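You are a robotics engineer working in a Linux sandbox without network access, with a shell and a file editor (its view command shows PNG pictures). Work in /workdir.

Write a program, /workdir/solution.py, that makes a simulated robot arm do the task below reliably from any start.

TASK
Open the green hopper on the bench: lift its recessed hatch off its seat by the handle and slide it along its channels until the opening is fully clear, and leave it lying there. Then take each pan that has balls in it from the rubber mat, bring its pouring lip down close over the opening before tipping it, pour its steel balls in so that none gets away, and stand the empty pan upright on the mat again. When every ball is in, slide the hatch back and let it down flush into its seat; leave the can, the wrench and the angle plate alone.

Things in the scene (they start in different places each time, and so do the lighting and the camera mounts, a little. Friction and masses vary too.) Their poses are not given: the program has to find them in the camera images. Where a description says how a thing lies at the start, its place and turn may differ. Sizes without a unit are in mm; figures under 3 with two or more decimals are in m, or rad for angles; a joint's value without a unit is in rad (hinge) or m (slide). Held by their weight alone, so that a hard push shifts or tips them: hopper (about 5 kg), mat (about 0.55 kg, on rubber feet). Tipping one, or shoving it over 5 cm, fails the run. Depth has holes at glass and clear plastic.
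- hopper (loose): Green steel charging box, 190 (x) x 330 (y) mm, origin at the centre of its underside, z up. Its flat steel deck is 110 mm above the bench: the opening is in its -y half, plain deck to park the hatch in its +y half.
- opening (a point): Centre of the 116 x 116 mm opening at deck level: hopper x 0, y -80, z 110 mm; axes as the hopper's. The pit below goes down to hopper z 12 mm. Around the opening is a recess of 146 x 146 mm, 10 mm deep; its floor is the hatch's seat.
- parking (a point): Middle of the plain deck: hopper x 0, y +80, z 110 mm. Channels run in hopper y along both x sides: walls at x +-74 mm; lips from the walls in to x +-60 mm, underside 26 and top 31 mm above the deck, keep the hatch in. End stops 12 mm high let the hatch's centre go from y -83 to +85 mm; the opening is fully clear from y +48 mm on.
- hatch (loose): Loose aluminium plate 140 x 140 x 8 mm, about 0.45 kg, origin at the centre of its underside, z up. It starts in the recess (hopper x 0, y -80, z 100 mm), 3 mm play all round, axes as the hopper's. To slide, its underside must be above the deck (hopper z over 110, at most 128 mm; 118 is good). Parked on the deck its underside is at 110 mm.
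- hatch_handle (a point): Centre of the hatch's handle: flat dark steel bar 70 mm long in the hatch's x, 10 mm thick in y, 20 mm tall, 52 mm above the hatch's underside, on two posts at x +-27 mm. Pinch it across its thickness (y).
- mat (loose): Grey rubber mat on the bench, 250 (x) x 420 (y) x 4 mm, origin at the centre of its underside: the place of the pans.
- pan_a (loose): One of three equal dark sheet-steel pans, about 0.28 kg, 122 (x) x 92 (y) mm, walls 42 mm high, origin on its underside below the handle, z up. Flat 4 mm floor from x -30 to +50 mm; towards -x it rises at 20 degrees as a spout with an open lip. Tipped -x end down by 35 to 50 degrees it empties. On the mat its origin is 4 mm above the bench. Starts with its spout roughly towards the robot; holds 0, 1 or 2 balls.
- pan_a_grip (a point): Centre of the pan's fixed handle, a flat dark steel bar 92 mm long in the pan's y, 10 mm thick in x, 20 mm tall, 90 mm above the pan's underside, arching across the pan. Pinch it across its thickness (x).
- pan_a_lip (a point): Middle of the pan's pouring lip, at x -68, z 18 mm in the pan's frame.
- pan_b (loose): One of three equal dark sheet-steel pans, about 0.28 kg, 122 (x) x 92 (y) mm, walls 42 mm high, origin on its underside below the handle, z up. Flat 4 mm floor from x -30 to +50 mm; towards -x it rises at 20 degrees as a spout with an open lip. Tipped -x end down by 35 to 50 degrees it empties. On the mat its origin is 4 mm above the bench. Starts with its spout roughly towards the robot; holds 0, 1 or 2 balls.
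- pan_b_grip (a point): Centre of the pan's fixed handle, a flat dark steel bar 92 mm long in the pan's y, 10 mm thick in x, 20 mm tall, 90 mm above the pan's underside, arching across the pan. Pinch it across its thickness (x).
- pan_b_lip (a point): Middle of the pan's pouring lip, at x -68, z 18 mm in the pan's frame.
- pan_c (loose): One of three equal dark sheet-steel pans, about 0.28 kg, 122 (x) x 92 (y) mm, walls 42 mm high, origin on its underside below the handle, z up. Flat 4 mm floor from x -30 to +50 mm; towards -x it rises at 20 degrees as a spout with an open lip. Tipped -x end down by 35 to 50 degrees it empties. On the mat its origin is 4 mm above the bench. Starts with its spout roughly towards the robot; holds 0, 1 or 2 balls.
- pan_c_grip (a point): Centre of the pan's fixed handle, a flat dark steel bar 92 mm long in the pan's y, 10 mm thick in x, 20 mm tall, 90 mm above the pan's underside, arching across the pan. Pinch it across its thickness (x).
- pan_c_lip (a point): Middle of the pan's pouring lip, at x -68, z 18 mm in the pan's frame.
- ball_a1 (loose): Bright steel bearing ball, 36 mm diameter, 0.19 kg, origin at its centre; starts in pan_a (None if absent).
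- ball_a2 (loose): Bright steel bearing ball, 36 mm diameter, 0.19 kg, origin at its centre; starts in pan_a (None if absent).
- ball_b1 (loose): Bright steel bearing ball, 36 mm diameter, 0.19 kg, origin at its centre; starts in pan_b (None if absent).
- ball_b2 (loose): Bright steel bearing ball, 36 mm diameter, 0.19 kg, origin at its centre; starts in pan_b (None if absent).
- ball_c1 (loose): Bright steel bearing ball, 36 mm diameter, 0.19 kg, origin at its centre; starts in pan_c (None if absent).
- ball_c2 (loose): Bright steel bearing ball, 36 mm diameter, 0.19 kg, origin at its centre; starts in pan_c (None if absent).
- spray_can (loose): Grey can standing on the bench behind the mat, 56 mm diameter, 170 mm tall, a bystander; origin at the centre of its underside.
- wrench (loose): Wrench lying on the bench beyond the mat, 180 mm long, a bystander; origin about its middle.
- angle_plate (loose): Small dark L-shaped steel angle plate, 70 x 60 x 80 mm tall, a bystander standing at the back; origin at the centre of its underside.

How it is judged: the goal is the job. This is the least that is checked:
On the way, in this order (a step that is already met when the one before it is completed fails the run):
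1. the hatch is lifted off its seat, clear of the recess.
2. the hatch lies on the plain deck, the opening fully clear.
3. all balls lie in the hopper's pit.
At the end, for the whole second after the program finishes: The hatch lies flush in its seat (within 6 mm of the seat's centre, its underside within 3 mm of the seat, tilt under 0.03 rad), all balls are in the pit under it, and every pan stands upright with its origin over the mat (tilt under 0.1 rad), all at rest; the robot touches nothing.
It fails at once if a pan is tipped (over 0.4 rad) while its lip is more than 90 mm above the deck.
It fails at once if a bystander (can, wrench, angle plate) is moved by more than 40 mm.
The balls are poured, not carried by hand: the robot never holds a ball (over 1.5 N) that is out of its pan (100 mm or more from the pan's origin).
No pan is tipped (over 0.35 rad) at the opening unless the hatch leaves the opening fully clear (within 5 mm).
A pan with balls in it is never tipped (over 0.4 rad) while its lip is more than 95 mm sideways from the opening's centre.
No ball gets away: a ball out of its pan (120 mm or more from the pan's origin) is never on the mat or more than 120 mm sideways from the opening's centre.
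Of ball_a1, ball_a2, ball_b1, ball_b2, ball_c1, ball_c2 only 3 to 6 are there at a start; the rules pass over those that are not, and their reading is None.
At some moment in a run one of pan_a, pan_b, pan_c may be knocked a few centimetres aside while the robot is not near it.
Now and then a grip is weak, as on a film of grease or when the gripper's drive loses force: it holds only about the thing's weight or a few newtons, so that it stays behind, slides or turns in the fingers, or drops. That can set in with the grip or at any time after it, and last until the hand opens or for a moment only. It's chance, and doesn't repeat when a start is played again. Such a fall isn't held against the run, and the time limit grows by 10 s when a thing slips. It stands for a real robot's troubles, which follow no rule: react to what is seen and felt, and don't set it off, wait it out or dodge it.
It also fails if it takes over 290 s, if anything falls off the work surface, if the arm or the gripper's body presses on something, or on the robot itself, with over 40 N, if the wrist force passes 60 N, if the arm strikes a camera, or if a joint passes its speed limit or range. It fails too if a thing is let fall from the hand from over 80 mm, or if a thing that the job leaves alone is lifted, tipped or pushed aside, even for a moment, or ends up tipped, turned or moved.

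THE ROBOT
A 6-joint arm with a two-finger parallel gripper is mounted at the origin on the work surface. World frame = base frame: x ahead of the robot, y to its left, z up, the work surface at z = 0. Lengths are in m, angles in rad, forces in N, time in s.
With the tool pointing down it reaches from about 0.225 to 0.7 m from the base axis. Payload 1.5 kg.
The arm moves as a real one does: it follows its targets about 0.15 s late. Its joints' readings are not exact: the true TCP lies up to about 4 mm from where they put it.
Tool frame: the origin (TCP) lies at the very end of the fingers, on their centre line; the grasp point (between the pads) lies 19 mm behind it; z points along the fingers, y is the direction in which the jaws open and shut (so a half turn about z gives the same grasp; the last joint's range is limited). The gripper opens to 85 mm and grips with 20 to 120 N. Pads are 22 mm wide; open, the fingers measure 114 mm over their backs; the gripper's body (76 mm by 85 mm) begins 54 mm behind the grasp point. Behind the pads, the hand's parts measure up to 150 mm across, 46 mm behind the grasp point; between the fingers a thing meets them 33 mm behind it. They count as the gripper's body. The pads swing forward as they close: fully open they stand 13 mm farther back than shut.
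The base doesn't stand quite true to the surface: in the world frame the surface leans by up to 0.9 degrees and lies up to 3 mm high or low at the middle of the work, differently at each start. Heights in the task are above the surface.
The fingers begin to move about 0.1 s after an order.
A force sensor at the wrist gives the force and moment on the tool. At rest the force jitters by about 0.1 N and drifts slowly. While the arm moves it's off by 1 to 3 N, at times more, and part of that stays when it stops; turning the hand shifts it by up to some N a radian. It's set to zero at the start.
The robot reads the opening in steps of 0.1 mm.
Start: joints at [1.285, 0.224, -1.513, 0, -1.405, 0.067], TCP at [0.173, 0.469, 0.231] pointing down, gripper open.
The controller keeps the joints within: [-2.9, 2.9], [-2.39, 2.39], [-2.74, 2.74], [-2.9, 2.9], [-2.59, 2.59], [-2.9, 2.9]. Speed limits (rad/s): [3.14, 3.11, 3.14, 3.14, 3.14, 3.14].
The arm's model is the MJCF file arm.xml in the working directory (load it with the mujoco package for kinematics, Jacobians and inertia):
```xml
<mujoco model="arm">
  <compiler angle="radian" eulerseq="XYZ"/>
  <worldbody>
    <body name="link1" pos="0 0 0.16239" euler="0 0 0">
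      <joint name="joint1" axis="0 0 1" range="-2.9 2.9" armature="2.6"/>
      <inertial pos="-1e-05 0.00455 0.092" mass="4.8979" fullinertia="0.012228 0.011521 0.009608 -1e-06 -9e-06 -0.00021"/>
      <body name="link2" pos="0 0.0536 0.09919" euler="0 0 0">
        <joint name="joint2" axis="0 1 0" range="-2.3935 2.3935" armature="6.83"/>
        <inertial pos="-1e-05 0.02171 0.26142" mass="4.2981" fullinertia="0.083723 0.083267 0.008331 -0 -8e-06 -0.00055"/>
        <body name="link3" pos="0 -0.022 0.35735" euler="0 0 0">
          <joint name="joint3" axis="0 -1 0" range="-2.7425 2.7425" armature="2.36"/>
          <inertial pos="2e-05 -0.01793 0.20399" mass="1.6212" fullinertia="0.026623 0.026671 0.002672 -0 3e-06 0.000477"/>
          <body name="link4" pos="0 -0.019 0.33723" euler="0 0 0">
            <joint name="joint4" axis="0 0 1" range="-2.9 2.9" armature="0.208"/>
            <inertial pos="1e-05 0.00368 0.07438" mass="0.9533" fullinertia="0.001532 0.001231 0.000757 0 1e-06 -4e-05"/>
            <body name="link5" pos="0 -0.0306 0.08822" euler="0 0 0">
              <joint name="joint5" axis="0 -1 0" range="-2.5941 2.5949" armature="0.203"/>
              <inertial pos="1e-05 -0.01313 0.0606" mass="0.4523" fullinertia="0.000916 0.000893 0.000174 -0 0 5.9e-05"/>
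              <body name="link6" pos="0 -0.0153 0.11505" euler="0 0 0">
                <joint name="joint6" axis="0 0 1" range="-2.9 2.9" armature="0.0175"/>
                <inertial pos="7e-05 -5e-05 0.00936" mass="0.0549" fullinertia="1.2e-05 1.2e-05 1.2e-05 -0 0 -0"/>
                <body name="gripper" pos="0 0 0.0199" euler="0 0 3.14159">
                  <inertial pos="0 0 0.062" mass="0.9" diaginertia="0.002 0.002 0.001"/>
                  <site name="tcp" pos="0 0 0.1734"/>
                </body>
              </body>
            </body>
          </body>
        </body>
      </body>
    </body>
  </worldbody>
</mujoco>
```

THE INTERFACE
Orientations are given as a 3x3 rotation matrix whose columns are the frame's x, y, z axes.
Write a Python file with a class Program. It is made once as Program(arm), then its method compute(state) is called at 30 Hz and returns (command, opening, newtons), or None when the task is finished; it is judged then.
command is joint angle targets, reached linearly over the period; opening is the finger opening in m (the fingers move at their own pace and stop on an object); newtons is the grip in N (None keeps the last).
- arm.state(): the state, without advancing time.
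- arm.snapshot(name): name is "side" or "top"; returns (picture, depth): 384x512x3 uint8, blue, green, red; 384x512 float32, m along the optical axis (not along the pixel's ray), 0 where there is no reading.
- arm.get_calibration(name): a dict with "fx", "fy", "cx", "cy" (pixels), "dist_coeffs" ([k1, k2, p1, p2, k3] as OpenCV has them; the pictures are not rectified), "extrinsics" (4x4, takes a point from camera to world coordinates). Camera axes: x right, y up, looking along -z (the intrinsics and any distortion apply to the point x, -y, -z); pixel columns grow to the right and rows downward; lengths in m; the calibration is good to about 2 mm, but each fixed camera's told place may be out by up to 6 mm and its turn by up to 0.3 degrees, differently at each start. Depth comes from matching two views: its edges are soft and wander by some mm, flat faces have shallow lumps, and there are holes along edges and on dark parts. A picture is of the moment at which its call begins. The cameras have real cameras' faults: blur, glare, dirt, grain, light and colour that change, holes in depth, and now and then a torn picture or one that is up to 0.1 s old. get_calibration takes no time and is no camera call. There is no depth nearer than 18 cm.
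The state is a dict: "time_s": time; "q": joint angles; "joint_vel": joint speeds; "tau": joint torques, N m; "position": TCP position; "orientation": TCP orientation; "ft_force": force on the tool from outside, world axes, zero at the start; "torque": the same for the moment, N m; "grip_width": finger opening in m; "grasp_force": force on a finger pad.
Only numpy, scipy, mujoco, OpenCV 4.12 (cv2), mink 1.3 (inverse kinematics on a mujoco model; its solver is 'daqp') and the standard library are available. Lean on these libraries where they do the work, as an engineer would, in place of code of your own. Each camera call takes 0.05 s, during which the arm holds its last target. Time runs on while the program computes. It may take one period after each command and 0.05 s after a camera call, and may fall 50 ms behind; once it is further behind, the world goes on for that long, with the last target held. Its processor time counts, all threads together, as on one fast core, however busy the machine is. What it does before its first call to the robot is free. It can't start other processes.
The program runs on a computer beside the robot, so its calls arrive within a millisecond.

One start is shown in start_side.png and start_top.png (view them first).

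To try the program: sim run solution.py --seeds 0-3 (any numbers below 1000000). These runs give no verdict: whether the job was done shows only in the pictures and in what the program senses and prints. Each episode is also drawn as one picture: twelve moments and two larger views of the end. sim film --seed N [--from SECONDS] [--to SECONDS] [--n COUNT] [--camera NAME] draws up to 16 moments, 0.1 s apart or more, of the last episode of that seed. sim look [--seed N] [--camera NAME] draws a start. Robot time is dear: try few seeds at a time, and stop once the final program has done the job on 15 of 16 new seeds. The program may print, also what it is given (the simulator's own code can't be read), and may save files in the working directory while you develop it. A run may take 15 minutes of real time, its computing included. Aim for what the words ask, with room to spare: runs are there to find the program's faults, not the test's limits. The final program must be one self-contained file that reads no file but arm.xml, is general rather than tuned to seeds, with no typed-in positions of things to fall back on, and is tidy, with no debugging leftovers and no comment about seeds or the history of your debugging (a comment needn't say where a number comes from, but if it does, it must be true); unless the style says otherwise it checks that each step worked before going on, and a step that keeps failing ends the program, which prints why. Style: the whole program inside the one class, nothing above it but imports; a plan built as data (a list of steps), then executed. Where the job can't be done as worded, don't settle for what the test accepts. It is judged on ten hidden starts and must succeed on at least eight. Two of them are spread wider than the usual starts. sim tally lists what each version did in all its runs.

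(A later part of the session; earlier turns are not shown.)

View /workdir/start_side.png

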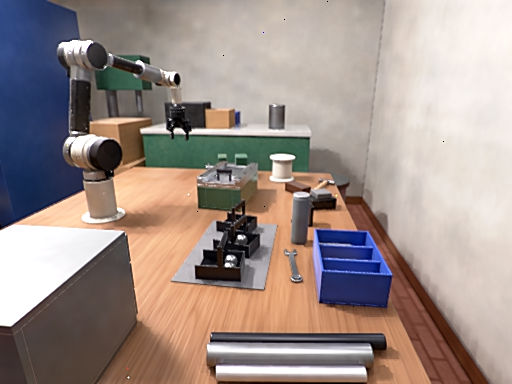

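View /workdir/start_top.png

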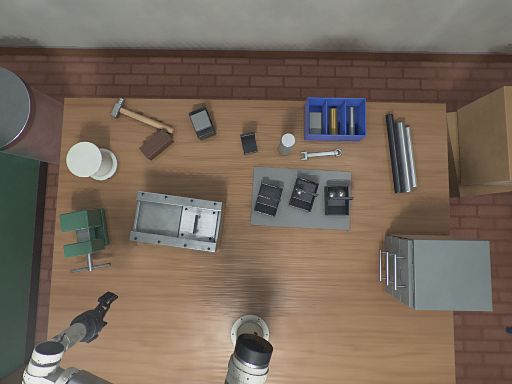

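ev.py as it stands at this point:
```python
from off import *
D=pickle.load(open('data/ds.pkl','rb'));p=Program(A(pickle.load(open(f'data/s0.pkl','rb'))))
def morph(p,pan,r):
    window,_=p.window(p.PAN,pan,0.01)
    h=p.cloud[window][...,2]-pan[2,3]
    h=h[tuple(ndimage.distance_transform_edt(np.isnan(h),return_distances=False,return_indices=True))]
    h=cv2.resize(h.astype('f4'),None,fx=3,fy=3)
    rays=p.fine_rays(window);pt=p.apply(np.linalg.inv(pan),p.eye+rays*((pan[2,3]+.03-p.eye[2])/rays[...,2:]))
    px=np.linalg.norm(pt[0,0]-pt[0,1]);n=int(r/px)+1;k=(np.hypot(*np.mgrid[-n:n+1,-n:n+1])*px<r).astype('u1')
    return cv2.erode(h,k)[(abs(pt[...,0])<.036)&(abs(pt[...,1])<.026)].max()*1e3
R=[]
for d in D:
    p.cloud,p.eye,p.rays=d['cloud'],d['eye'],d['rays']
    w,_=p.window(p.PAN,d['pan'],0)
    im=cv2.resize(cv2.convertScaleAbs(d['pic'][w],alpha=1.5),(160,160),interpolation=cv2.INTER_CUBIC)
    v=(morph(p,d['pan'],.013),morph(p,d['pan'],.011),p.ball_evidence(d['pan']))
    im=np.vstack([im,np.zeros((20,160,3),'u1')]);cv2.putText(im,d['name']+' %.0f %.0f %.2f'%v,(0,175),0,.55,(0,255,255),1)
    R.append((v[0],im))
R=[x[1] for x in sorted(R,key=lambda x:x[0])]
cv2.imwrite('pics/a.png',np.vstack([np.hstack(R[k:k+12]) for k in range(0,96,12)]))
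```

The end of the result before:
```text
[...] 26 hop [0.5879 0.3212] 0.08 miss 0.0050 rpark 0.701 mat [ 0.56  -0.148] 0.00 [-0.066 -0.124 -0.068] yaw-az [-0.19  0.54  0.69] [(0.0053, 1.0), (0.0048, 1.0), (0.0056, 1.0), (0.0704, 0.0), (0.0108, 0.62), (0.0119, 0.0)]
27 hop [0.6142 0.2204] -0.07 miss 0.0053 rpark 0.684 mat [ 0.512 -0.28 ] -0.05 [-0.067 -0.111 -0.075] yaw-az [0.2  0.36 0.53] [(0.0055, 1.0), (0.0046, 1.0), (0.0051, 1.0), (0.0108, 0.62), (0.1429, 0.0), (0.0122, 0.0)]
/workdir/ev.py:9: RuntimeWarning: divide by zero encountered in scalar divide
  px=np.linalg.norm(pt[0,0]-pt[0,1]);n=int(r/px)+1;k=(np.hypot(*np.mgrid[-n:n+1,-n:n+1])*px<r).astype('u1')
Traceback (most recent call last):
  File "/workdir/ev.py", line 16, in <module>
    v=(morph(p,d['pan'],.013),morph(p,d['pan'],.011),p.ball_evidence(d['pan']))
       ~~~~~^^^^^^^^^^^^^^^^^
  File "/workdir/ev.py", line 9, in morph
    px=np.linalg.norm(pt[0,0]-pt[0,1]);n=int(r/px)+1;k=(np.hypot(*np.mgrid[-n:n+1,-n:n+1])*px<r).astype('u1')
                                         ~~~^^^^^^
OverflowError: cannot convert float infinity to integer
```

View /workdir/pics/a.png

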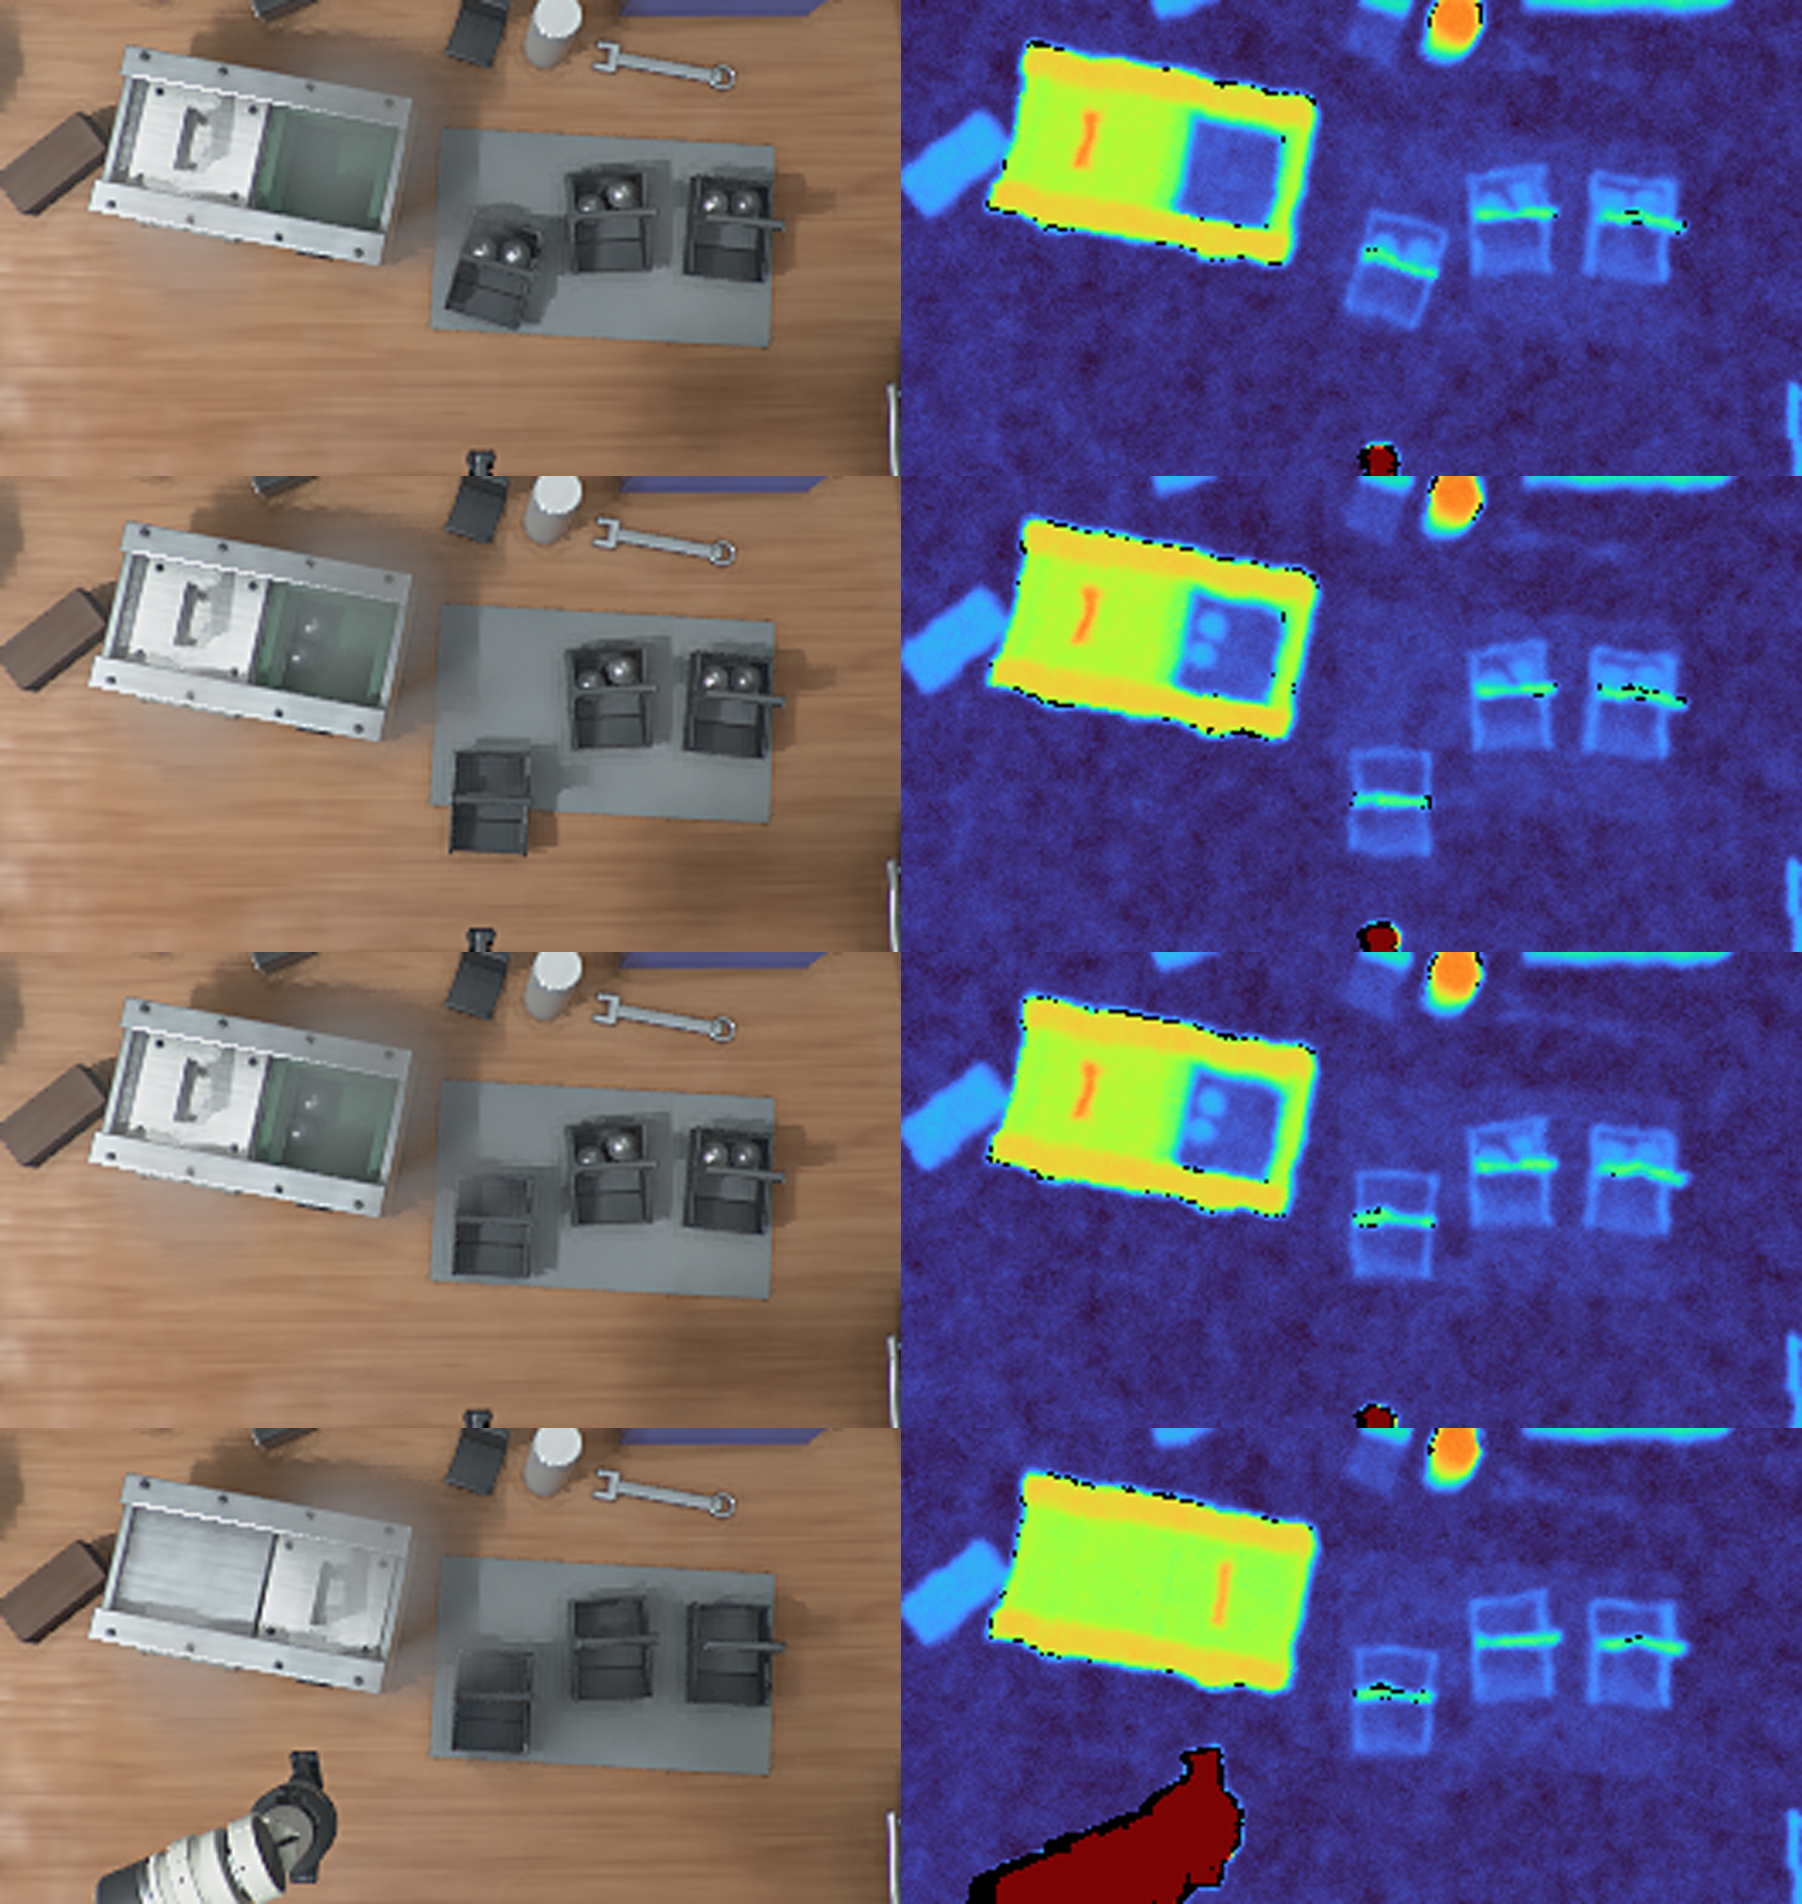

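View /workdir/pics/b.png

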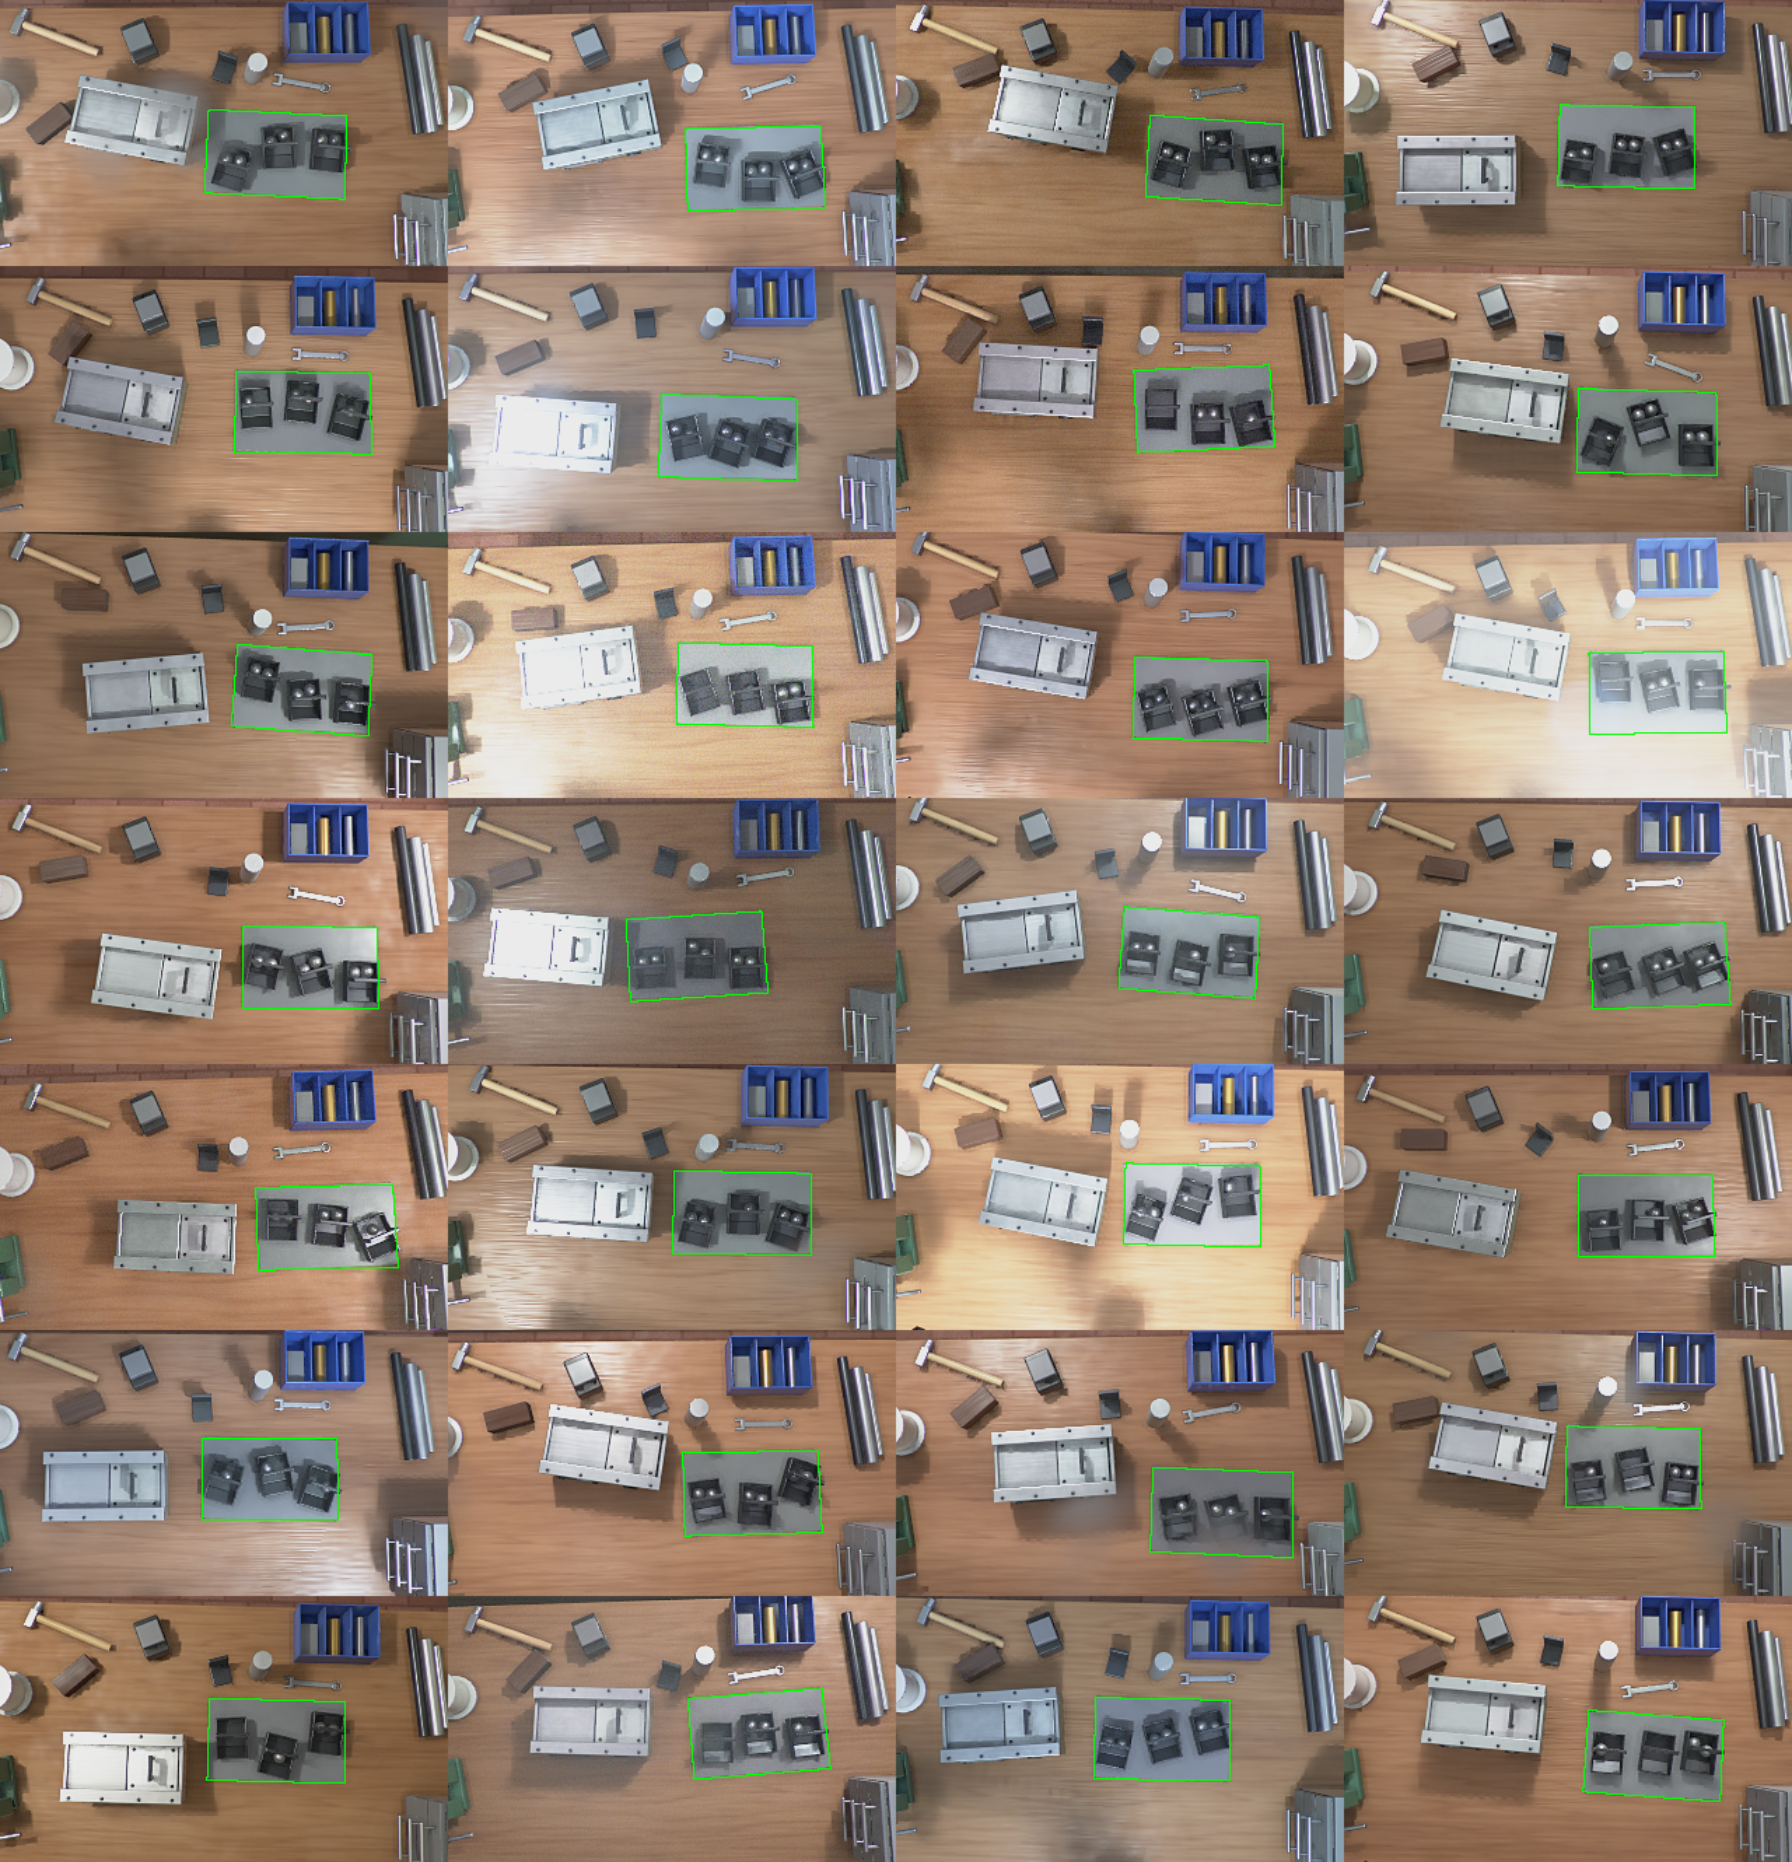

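```bash
cd /workdir; sed -i 's/pt\[0,0\]-pt\[0,1\]/pt[5,5]-pt[5,6]/' ev.py; python ev.py
```

View /workdir/pics/a.png

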